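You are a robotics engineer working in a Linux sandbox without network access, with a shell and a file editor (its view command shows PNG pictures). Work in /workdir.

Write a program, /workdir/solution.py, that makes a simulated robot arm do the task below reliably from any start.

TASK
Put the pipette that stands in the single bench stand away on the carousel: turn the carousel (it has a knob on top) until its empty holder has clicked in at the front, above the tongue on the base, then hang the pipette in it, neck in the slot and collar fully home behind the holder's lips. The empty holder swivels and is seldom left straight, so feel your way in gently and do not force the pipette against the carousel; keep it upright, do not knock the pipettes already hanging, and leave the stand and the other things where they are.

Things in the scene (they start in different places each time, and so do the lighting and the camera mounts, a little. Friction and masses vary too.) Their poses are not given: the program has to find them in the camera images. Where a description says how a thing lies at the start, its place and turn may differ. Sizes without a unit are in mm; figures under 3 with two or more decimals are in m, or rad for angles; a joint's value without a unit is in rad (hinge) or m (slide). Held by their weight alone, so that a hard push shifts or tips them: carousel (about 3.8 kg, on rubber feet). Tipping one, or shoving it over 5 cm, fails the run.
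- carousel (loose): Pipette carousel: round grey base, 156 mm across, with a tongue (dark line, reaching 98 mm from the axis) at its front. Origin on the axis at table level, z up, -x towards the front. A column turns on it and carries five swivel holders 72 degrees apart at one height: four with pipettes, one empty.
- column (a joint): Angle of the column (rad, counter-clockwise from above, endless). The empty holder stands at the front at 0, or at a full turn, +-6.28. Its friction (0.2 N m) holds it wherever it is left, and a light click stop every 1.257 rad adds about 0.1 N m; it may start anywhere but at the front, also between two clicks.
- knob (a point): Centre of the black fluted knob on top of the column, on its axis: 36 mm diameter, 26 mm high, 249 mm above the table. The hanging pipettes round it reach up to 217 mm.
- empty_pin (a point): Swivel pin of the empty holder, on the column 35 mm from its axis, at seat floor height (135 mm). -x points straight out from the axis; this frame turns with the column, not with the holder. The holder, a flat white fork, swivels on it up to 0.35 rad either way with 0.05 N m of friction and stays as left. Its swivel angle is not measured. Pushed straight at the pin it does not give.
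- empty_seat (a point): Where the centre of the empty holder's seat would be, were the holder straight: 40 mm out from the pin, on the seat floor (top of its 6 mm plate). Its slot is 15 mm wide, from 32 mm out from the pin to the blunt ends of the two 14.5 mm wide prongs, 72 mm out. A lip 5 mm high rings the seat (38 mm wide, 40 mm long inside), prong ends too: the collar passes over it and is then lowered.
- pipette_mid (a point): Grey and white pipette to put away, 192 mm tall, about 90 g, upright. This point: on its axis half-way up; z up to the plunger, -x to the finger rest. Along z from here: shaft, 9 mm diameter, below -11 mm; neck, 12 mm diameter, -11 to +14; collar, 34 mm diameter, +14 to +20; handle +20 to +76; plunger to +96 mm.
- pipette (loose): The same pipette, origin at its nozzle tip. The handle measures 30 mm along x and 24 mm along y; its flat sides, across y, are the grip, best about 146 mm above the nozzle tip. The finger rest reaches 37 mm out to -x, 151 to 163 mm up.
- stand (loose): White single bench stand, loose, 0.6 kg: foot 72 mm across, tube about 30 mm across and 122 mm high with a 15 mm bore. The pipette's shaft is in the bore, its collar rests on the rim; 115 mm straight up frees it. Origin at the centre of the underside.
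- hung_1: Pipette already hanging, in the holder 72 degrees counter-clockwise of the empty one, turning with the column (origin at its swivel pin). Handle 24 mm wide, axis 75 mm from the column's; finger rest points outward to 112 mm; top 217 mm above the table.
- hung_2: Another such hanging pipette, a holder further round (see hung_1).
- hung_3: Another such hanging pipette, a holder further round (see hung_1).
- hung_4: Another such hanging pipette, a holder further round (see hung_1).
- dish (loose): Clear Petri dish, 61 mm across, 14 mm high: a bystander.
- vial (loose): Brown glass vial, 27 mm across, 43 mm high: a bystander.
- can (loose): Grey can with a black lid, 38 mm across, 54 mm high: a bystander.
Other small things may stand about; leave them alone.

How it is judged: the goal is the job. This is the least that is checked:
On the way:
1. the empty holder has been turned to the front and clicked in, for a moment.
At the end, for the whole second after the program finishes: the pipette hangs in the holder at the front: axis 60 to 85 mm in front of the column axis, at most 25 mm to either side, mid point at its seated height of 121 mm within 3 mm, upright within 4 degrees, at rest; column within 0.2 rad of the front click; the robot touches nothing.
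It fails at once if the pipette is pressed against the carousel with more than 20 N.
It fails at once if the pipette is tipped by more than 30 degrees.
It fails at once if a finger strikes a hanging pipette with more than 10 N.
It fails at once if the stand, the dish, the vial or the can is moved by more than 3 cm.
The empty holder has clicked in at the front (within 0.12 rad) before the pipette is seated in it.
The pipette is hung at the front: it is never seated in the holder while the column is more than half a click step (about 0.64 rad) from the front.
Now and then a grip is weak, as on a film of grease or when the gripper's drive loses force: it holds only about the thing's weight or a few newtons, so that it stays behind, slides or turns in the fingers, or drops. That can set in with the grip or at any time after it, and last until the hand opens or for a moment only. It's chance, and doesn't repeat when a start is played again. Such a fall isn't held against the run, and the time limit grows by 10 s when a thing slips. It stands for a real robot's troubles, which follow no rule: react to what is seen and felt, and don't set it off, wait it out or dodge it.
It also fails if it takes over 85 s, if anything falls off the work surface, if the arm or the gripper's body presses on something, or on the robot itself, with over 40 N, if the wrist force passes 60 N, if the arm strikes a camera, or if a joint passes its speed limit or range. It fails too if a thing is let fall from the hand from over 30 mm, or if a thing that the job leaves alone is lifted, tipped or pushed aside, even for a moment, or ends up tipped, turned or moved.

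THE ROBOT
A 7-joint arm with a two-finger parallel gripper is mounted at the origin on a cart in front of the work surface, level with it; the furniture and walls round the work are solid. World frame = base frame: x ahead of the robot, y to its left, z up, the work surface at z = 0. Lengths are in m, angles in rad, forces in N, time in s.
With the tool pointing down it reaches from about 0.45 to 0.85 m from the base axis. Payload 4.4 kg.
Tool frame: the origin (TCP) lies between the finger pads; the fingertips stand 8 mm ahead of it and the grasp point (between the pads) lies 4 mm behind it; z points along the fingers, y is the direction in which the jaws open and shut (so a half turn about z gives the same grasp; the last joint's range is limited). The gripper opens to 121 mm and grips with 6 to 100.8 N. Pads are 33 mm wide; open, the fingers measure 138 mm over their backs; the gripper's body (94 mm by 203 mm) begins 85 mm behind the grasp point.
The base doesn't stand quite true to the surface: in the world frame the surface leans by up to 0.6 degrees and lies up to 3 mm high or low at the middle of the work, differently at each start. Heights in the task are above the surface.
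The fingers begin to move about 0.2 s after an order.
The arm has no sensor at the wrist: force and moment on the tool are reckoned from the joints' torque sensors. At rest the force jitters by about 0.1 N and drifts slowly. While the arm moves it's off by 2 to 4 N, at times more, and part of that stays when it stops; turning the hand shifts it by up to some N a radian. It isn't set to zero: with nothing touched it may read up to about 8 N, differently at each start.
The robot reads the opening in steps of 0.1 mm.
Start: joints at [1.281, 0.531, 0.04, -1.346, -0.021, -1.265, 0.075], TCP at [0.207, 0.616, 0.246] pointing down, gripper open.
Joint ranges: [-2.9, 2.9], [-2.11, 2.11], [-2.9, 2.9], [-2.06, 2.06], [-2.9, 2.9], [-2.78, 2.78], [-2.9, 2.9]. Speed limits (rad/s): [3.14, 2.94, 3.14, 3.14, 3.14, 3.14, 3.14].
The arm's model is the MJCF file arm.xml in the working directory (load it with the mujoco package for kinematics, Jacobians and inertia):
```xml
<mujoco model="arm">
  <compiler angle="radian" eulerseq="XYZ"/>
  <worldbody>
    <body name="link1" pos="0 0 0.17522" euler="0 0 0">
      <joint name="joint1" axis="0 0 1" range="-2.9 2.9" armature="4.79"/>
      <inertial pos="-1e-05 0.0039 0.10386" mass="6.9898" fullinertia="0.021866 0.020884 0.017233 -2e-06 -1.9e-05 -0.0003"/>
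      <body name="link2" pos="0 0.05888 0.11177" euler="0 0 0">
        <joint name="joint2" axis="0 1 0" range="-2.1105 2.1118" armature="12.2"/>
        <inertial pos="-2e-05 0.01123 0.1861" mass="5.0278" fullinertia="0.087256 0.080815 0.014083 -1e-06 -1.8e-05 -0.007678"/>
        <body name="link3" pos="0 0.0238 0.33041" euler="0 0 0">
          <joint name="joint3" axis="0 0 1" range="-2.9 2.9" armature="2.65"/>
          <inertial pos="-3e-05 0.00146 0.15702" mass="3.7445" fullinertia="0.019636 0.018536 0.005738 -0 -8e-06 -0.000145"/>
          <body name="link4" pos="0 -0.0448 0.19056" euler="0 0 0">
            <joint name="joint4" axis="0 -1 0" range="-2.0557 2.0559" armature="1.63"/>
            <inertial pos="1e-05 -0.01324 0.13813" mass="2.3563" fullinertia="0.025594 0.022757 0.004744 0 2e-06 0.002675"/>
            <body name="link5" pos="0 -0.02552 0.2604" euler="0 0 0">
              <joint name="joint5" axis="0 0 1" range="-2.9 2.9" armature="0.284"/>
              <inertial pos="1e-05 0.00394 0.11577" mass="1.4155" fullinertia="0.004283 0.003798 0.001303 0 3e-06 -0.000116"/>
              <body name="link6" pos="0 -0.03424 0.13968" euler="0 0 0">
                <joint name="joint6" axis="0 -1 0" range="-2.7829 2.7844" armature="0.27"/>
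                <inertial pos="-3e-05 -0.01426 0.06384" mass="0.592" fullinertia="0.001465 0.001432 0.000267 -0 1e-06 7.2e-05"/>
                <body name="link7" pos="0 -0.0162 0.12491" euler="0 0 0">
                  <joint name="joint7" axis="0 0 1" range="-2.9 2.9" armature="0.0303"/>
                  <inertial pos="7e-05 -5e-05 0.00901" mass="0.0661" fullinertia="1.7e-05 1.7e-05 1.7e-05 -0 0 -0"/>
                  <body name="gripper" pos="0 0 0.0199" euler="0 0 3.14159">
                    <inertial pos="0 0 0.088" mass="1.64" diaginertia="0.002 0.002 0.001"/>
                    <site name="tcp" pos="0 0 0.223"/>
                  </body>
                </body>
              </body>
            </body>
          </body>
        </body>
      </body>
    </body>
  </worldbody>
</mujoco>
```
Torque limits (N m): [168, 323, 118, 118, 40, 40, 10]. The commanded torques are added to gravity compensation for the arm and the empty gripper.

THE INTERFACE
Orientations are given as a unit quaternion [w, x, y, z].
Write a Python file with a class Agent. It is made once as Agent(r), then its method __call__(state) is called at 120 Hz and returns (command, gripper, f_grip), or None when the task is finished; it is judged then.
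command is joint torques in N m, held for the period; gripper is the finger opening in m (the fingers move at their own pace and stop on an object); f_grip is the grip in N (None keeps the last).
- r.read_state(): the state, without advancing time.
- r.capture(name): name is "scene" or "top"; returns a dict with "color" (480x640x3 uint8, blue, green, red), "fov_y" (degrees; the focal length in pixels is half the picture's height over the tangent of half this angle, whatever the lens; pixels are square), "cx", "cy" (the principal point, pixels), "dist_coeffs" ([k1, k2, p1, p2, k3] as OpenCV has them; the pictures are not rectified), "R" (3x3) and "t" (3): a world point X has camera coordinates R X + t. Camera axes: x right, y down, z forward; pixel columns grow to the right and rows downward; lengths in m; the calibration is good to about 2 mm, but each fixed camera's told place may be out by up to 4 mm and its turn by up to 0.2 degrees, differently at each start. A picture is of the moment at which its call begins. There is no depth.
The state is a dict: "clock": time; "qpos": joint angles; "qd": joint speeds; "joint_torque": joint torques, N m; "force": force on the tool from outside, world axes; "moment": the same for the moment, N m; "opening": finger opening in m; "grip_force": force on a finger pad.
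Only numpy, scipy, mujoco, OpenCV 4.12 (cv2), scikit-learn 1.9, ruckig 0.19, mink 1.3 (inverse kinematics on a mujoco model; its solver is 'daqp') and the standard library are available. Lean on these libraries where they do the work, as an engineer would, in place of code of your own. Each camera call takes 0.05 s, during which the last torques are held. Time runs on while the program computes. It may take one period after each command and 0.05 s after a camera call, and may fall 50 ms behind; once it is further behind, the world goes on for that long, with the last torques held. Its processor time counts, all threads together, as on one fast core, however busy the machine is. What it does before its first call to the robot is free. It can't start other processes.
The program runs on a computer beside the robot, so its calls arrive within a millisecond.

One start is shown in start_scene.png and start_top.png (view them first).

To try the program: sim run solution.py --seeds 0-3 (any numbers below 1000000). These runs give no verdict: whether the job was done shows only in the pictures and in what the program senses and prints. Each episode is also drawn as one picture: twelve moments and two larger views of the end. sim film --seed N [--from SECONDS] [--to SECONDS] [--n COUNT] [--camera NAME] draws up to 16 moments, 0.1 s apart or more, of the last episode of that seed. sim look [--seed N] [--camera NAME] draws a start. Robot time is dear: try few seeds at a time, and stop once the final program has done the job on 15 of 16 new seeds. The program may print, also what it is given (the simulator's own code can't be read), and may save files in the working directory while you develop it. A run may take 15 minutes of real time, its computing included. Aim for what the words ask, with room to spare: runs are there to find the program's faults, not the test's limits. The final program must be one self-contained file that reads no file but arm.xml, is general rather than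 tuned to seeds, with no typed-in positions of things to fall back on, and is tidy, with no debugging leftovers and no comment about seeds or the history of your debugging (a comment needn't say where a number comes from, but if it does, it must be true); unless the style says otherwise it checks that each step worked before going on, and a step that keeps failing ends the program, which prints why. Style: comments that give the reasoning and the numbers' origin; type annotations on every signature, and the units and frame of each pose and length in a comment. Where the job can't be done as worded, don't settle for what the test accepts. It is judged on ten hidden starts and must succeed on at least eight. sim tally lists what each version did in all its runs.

View /workdir/start_scene.png

View /workdir/start_top.png

```bash
cd /workdir; ls -la; cat arm.xml | head -5; sim --help; sim run --help; sim look --help; sim film --help; nproc; python -V
```

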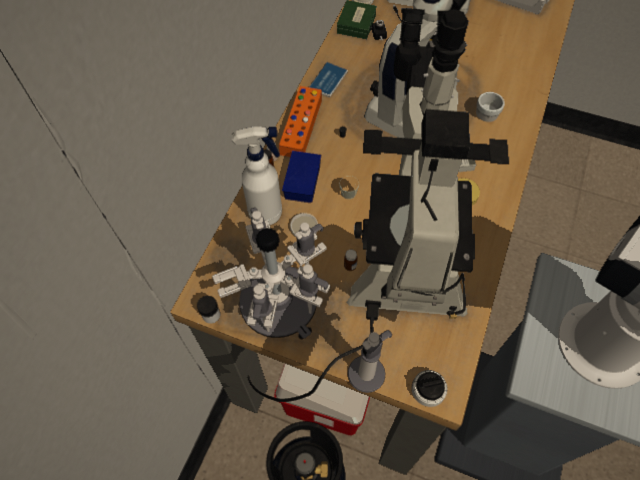

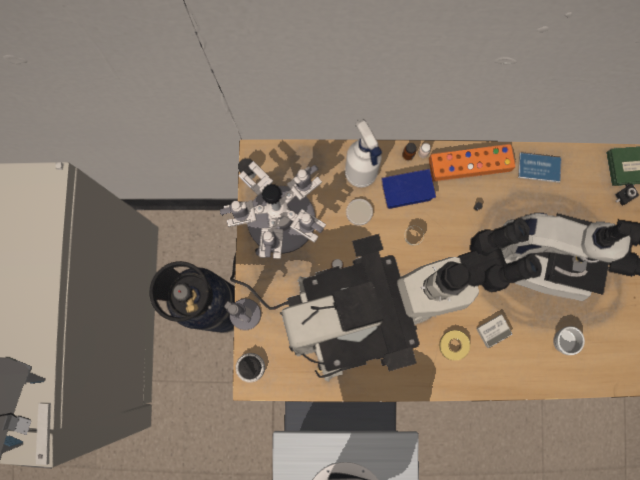

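```text
total 684
drwxr-xr-x  3 agent agent   4096 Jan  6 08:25 .
drwxr-xr-x 23 root  root    4096 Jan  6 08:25 ..
-rw-r--r--  1 agent agent   2417 Jan  1  1970 arm.xml
drwxr-xr-x  2 agent agent   4096 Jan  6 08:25 pics
-rw-r--r--  1 agent agent 360573 Jan  1  1970 start_scene.png
-rw-r--r--  1 agent agent 317304 Jan  1  1970 start_top.png
<mujoco model="arm">
  <compiler angle="radian" eulerseq="XYZ"/>
  <worldbody>
    <body name="link1" pos="0 0 0.17522" euler="0 0 0">
      <joint name="joint1" axis="0 0 1" range="-2.9 2.9" armature="4.79"/>
usage: sim [-h] {run,look,film,tally} ...

positional arguments:
  {run,look,film,tally}

options:
  -h, --help            show this help message and exit
usage: sim run [-h] [--seeds SEEDS] [--film] program

positional arguments:
  program

options:
  -h, --help     show this help message and exit
  --seeds SEEDS
  --film
usage: sim look [-h] [--seed SEED] [--camera CAMERA]

options:
  -h, --help       show this help message and exit
  --seed SEED
  --camera CAMERA
usage: sim film [-h] [--seed SEED] [--from START] [--to STOP] [--n N]
                [--camera CAMERA]

options:
  -h, --help       show this help message and exit
  --seed SEED
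  --from START
  --to STOP
  --n N
  --camera CAMERA
4
Python 3.13.15
```

```bash
cd /workdir; for s in 0 1 2 3; do sim look --seed $s; done; ls pics; sim tally
```

```text
picture: /workdir/pics/look_1.png
picture: /workdir/pics/look_2.png
picture: /workdir/pics/look_3.png
picture: /workdir/pics/look_4.png
look_1.png
look_2.png
look_3.png
look_4.png
no runs yet
```

View /workdir/pics/look_1.png

View /workdir/pics/look_2.png

View /workdir/pics/look_3.png

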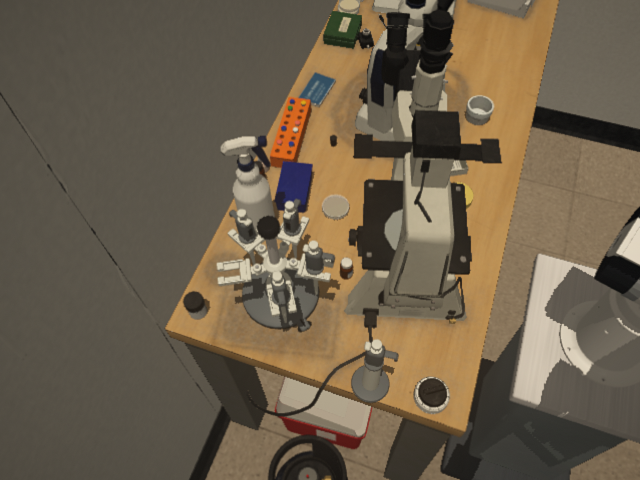

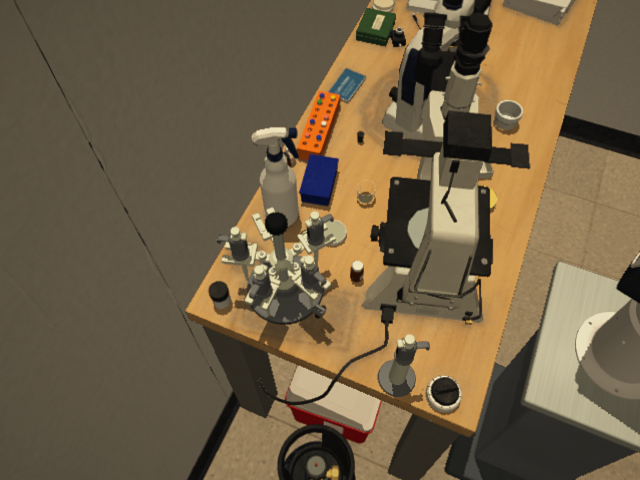

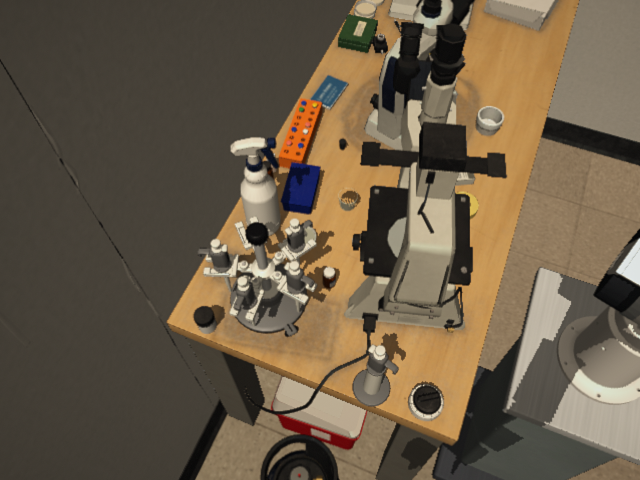

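```bash
cd /workdir; mkdir -p dev data; cat > dev/grab.py <<'E'
import numpy as np, pickle, os, glob
class Agent:
    def __init__(s,r):
        s.r=r
    def __call__(s,st):
        d={n:[s.r.capture(n) for _ in range(2)] for n in ("scene","top")}
        d['st']=st
        import hashlib
        k=hashlib.md5(d['top'][0]['t'].tobytes()).hexdigest()[:6]
        pickle.dump(d,open(f'/workdir/data/g_{k}.pkl','wb'))
        print('key',k)
        return None
E
sim run dev/grab.py --seeds 0-11; ls data pics
```

```text
seed 0: ran (1.5 s)
  peaks (forces smoothed over 0.04 s; joint_speed as a share of its limit): {'wrist_N': 0.03, 'joint_speed': 0.0}
  printed:
    key 2a5e27
seed 1: ran (1.5 s)
  peaks (forces smoothed over 0.04 s; joint_speed as a share of its limit): {'wrist_N': 0.03, 'joint_speed': 0.0}
  printed:
    key 10980b
seed 2: ran (1.5 s)
  peaks (forces smoothed over 0.04 s; joint_speed as a share of its limit): {'wrist_N': 0.03, 'joint_speed': 0.0}
  printed:
    key f5b90f
seed 3: ran (1.5 s)
  peaks (forces smoothed over 0.04 s; joint_speed as a share of its limit): {'wrist_N': 0.03, 'joint_speed': 0.0}
  printed:
    key 104f97
seed 4: ran (1.5 s)
  peaks (forces smoothed over 0.04 s; joint_speed as a share of its limit): {'wrist_N': 0.05, 'joint_speed': 0.0}
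  printed:
    key b214ab
seed 5: ran (1.5 s)
  peaks (forces smoothed over 0.04 s; joint_speed as a share of its limit): {'wrist_N': 0.03, 'joint_speed': 0.0}
  printed:
    key 664b2a
seed 6: ran (1.5 s)
  peaks (forces smoothed over 0.04 s; joint_speed as a share of its limit): {'wrist_N': 0.03, 'joint_speed': 0.0}
  printed:
    key 0d340b
seed 7: ran (1.5 s)
  peaks (forces smoothed over 0.04 s; joint_speed as a share of its limit): {'wrist_N': 0.03, 'joint_speed': 0.0}
  printed:
    key f58067
seed 8: ran (1.5 s)
  peaks (forces smoothed over 0.04 s; joint_speed as a share of its limit): {'wrist_N': 0.03, 'joint_speed': 0.0}
  printed:
    key a61d7b
seed 9: ran (1.5 s)
  peaks (forces smoothed over 0.04 s; joint_speed as a share of its limit): {'wrist_N': 0.03, 'joint_speed': 0.0}
  printed:
    key 94dcb2
seed 10: ran (1.5 s)
  peaks (forces smoothed over 0.04 s; joint_speed as a share of its limit): {'wrist_N': 0.06, 'joint_speed': 0.0}
  printed:
    key 032670
seed 11: ran (1.5 s)
  peaks (forces smoothed over 0.04 s; joint_speed as a share of its limit): {'wrist_N': 0.03, 'joint_speed': 0.0}
  printed:
    key 049986
12 run
data:
g_032670.pkl
g_049986.pkl
g_0d340b.pkl
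g_104f97.pkl
g_10980b.pkl
g_2a5e27.pkl
g_664b2a.pkl
g_94dcb2.pkl
g_a61d7b.pkl
g_b214ab.pkl
g_f58067.pkl
g_f5b90f.pkl

pics:
look_1.png
look_2.png
look_3.png
look_4.png
```

```bash
cd /workdir/data; i=0; for k in 2a5e27 10980b f5b90f 104f97 b214ab 664b2a 0d340b f58067 a61d7b 94dcb2 032670 049986; do mv g_$k.pkl s$i.pkl; i=$((i+1)); done; cd ..; cat > dev/show.py <<'E'
import pickle,numpy as np,cv2
np.set_printoptions(precision=4,suppress=True)
for s in range(3):
    d=pickle.load(open(f'data/s{s}.pkl','rb'))
    for n in('scene','top'):
        c=d[n][0]; print(n,{k:v for k,v in c.items() if k!='color'}, -c['R'].T@c['t'], np.std(c['color'].astype(float)-d[n][1]['color']))
    print(d['st'])
for n,(x0,y0,x1,y1) in (('scene',(180,190,440,430)),('top',(190,130,370,370))):
    ims=[]
    for s in range(12):
        d=pickle.load(open(f'data/s{s}.pkl','rb'))
        ims.append(cv2.resize(d[n][0]['color'][y0:y1,x0:x1],None,fx=3,fy=3,interpolation=cv2.INTER_CUBIC))
    if n=='scene':
        for k in range(3): cv2.imwrite(f'pics/{n}{k}.png',np.vstack([np.hstack(ims[4*k:4*k+2]),np.hstack(ims[4*k+2:4*k+4])]))
    else:
        for k in range(2): cv2.imwrite(f'pics/{n}{k}.png',np.vstack([np.hstack(ims[6*k:6*k+3]),np.hstack(ims[6*k+3:6*k+6])]))
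E
python dev/show.py
```

View /workdir/pics/scene0.png

View /workdir/pics/top0.png

```text
scene {'fov_y': 45.31538334436103, 'cx': 325.3522861797737, 'cy': 230.18111001261593, 'dist_coeffs': array([0.0226, 0.    , 0.    , 0.    , 0.    ]), 'R': array([[-0.9449, -0.3272, -0.0141],
       [-0.2724,  0.8091, -0.5207],
       [ 0.1818, -0.4881, -0.8536]]), 't': array([0.5307, 0.213 , 1.1108])} [0.3576 0.5435 1.0666] 0.7195540973295647
top {'fov_y': 40.623292602071544, 'cx': 323.0673732240303, 'cy': 231.62858994440697, 'dist_coeffs': array([-0.1635,  0.    ,  0.    ,  0.    ,  0.    ]), 'R': array([[ 0.004 , -1.    , -0.003 ],
       [-0.9829, -0.0034, -0.184 ],
       [ 0.184 ,  0.0037, -0.9829]]), 't': array([0.0526, 0.6019, 1.368 ])} [0.3398 0.0496 1.4555] 0.5733819711739725
{'clock': 0.0, 'qpos': array([ 1.2813,  0.5319,  0.0404, -1.3465, -0.0213, -1.265 ,  0.0754]), 'qd': array([-0.0007, -0.0003, -0.0006, -0.    ,  0.0003,  0.0011,  0.0001]), 'joint_torque': array([  0.868 , -47.5988,  -1.5542,  16.6648,  -0.6288,  -0.4631,
        -0.0807]), 'force': array([ 1.7049,  1.0233, -1.5703]), 'moment': array([ 0.1292, -0.3553, -0.0912]), 'grip_force': 0.0, 'opening': 0.121146}
scene {'fov_y': 45.31538334436103, 'cx': 325.3522861797737, 'cy': 230.18111001261593, 'dist_coeffs': array([0.0226, 0.    , 0.    , 0.    , 0.    ]), 'R': array([[-0.9197, -0.3926,  0.0051],
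       [-0.338 ,  0.7849, -0.5194],
       [ 0.1999, -0.4794, -0.8545]]), 't': array([0.5684, 0.2374, 1.1076])} [0.3815 0.5678 1.0669] 0.7281608073296642
top {'fov_y': 40.623292602071544, 'cx': 323.0673732240303, 'cy': 231.62858994440697, 'dist_coeffs': array([-0.1635,  0.    ,  0.    ,  0.    ,  0.    ]), 'R': array([[-0.0191, -0.9998,  0.0057],
       [-0.9883,  0.018 , -0.1517],
       [ 0.1516, -0.0085, -0.9884]]), 't': array([0.0455, 0.5691, 1.3815])} [0.3538 0.047  1.4516] 0.5841187040903247
{'clock': 0.0, 'qpos': array([ 1.2813,  0.5319,  0.0404, -1.3465, -0.0213, -1.265 ,  0.0754]), 'qd': array([-0.0006, -0.    ,  0.0008,  0.0006,  0.0004,  0.0006,  0.0003]), 'joint_torque': array([ -0.0607, -46.1172,  -1.8525,  17.7192,  -1.1324,   0.4741,
        -0.0857]), 'force': array([-0.4702, -2.5823, -0.4483]), 'moment': array([-0.0928,  0.0243, -0.0894]), 'grip_force': 0.0, 'opening': 0.121146}
scene {'fov_y': 45.31538334436103, 'cx': 325.3522861797737, 'cy': 230.18111001261593, 'dist_coeffs': array([0.0226, 0.    , 0.    , 0.    , 0.    ]), 'R': array([[-0.9261, -0.3774, -0.0032],
       [-0.3214,  0.7929, -0.5177],
       [ 0.1979, -0.4784, -0.8556]]), 't': array([0.5327, 0.2408, 1.1078])} [0.3515 0.5401 1.0742] 0.7363291670488856
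top {'fov_y': 40.623292602071544, 'cx': 323.0673732240303, 'cy': 231.62858994440697, 'dist_coeffs': array([-0.1635,  0.    ,  0.    ,  0.    ,  0.    ]), 'R': array([[-0.0287, -0.9995, -0.0145],
       [-0.9832,  0.0308, -0.1799],
       [ 0.1803,  0.0091, -0.9836]]), 't': array([0.06  , 0.5828, 1.3926])} [0.3237 0.0294 1.4754] 0.5736251691553402
{'clock': 0.0, 'qpos': array([ 1.2813,  0.5319,  0.0404, -1.3465, -0.0213, -1.265 ,  0.0754]), 'qd': array([ 0.0004,  0.0003,  0.0004, -0.0005,  0.0003,  0.0002,  0.0001]), 'joint_torque': array([ -0.1566, -47.8121,  -2.49  ,  17.2458,  -1.2541,  -0.105 ,
         0.0179]), 'force': array([-0.1476,  0.337 , -1.7752]), 'moment': array([0.0432, 0.1234, 0.016 ]), 'grip_force': 0.0, 'opening': 0.121146}
```

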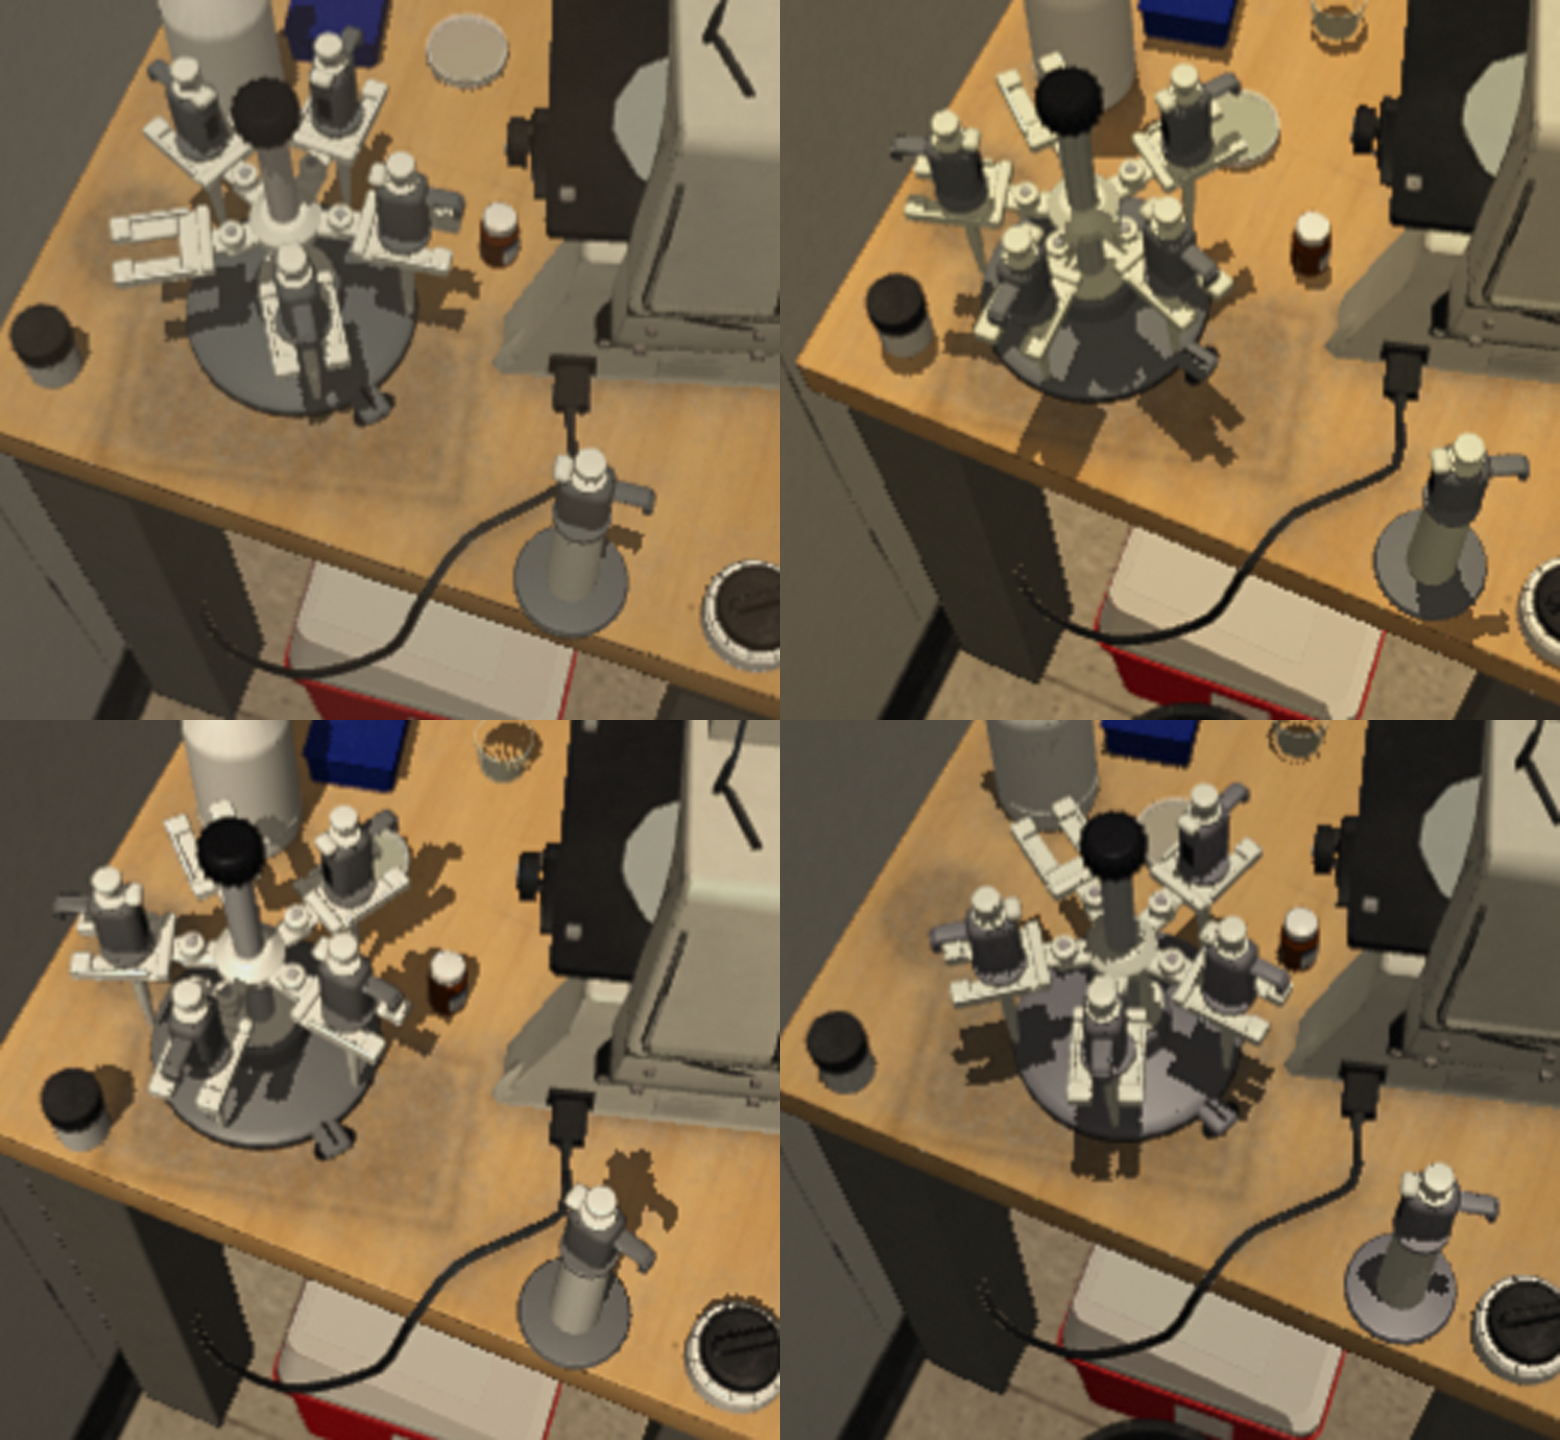

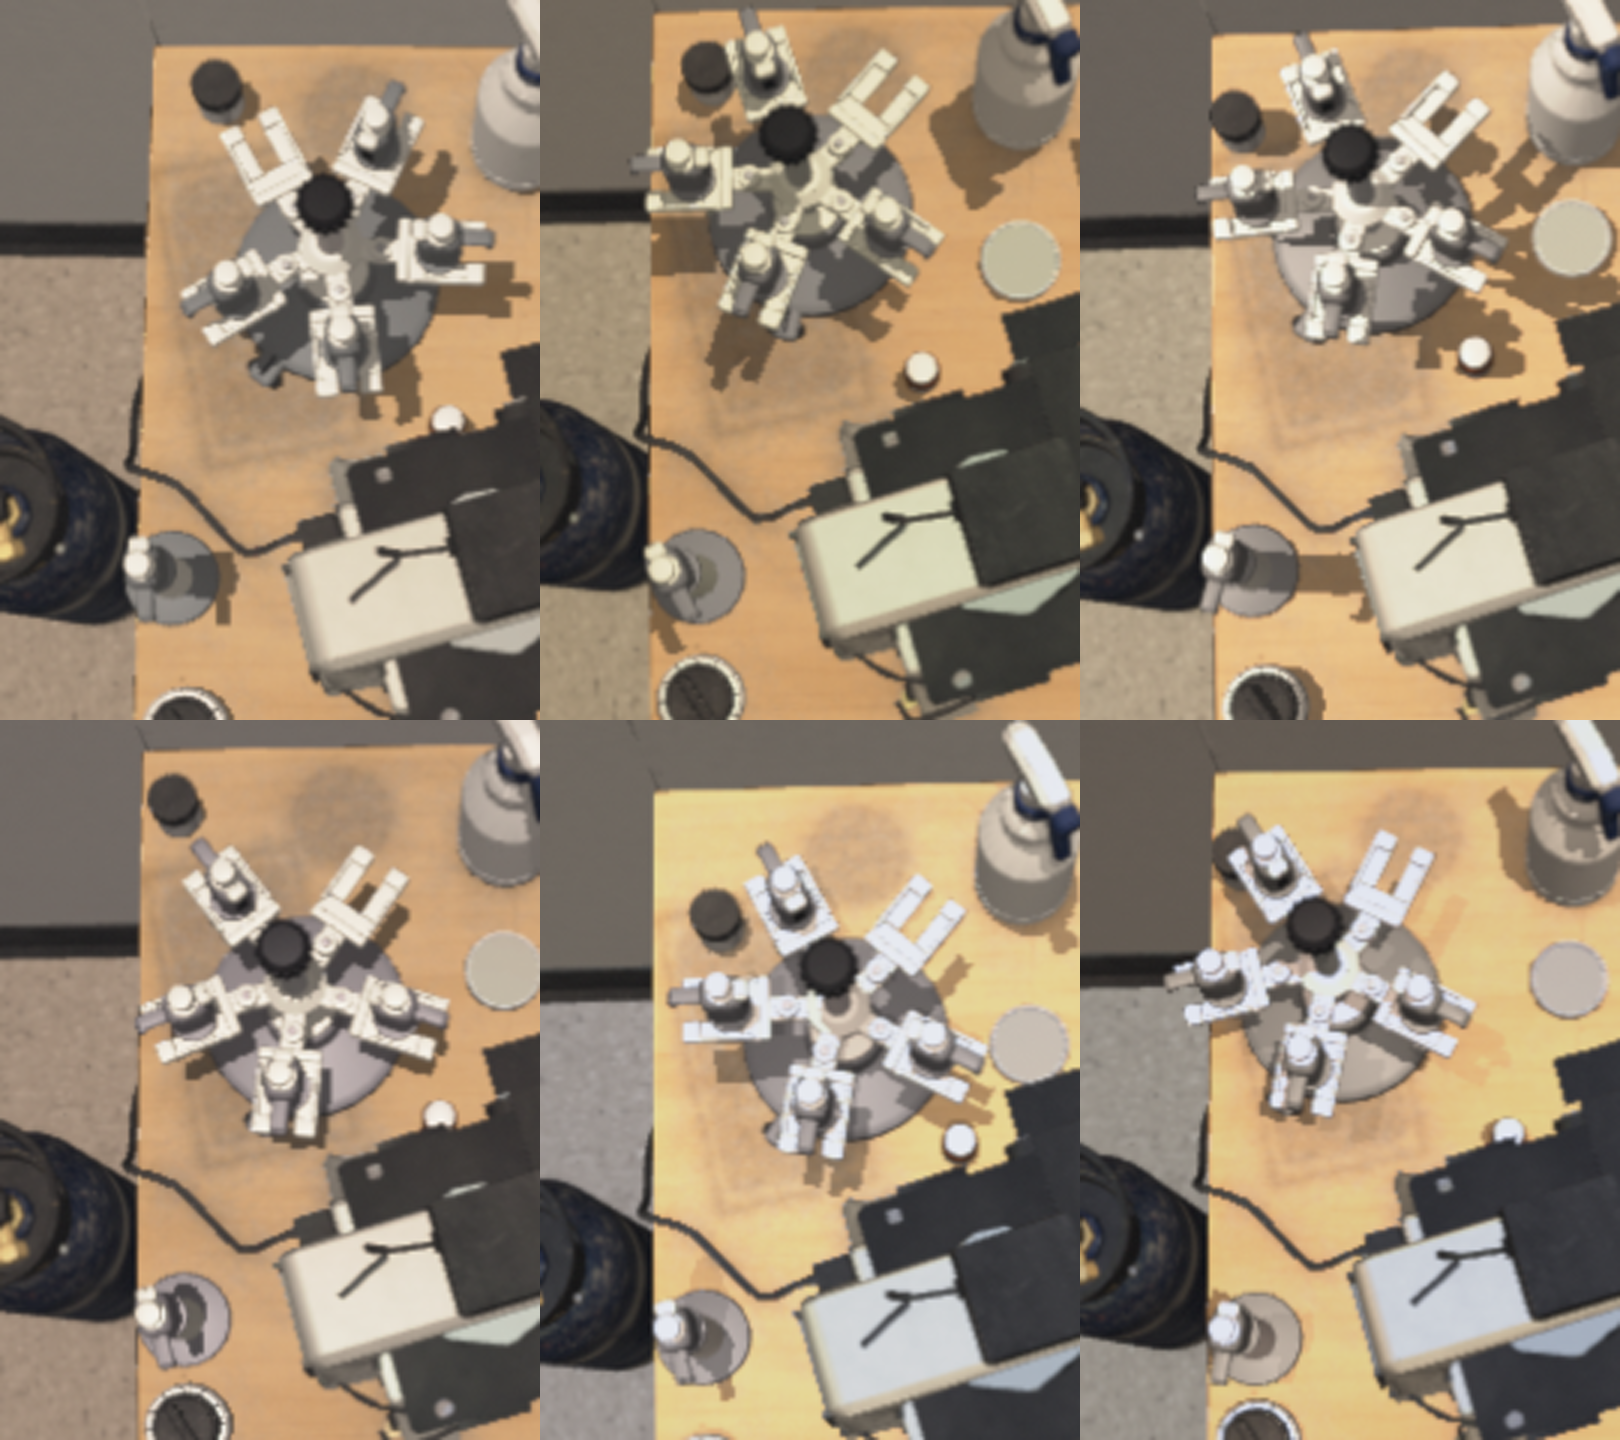

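```bash
cd /workdir; cat > dev/cam.py <<'E'
import pickle,numpy as np,cv2
np.set_printoptions(precision=4,suppress=True,linewidth=160)
def load(s): return pickle.load(open(f'/workdir/data/s{s}.pkl','rb'))
def K(c):
    f=240/np.tan(np.radians(c['fov_y'])/2); return np.array([[f,0,c['cx']],[0,f,c['cy']],[0,0,1]])
def proj(c,X):
    X=np.asarray(X,float); p=X@c['R'].T+c['t']; xy=p[...,:2]/p[...,2:]; r2=(xy**2).sum(-1,keepdims=True)
    k=K(c); return xy*(1+c['dist_coeffs'][0]*r2)*k[0,0]+k[:2,2]
def back(c,uv,z):
    n=cv2.undistortPoints(np.array(uv,float).reshape(-1,1,2),K(c),c['dist_coeffs']).reshape(-1,2)
    d=np.c_[n,np.ones(len(n))]@c['R']; o=-c['R'].T@c['t']
    return o+d*((z-o[2])/d[:,2:])
def ortho(c,ctr,z,half,res):
    g=np.arange(-half,half,res); X=np.stack(np.broadcast_arrays(ctr[0]-g[:,None],ctr[1]-g[None,:],z),-1)
    uv=proj(c,X).astype(np.float32); return cv2.remap(c['color'],uv[...,0],uv[...,1],cv2.INTER_CUBIC)
E
cat > dev/o.py <<'E'
from cam import *
d=load(0)
ims=[]
for n in('scene','top'):
    im=ortho(d[n][0],(0.5,0.1),0.,0.5,0.00125)
    for v in np.arange(0,1.01,.1):
        p=int(v/0.00125); cv2.line(im,(p,0),(p,800),(0,255,0),1); cv2.line(im,(0,p),(800,p),(0,255,0),1)
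        cv2.putText(im,'%.1f'%(0.6-v),(p+2,12),0,.4,(0,255,255)); cv2.putText(im,'%.1f'%(1-v),(2,p-2),0,.4,(0,255,255))
    ims.append(im)
cv2.imwrite('/workdir/pics/o.png',np.hstack(ims))
E
cd dev; python o.py
```

View /workdir/pics/o.png

View /workdir/pics/scene1.png

View /workdir/pics/scene2.png

View /workdir/pics/top1.png

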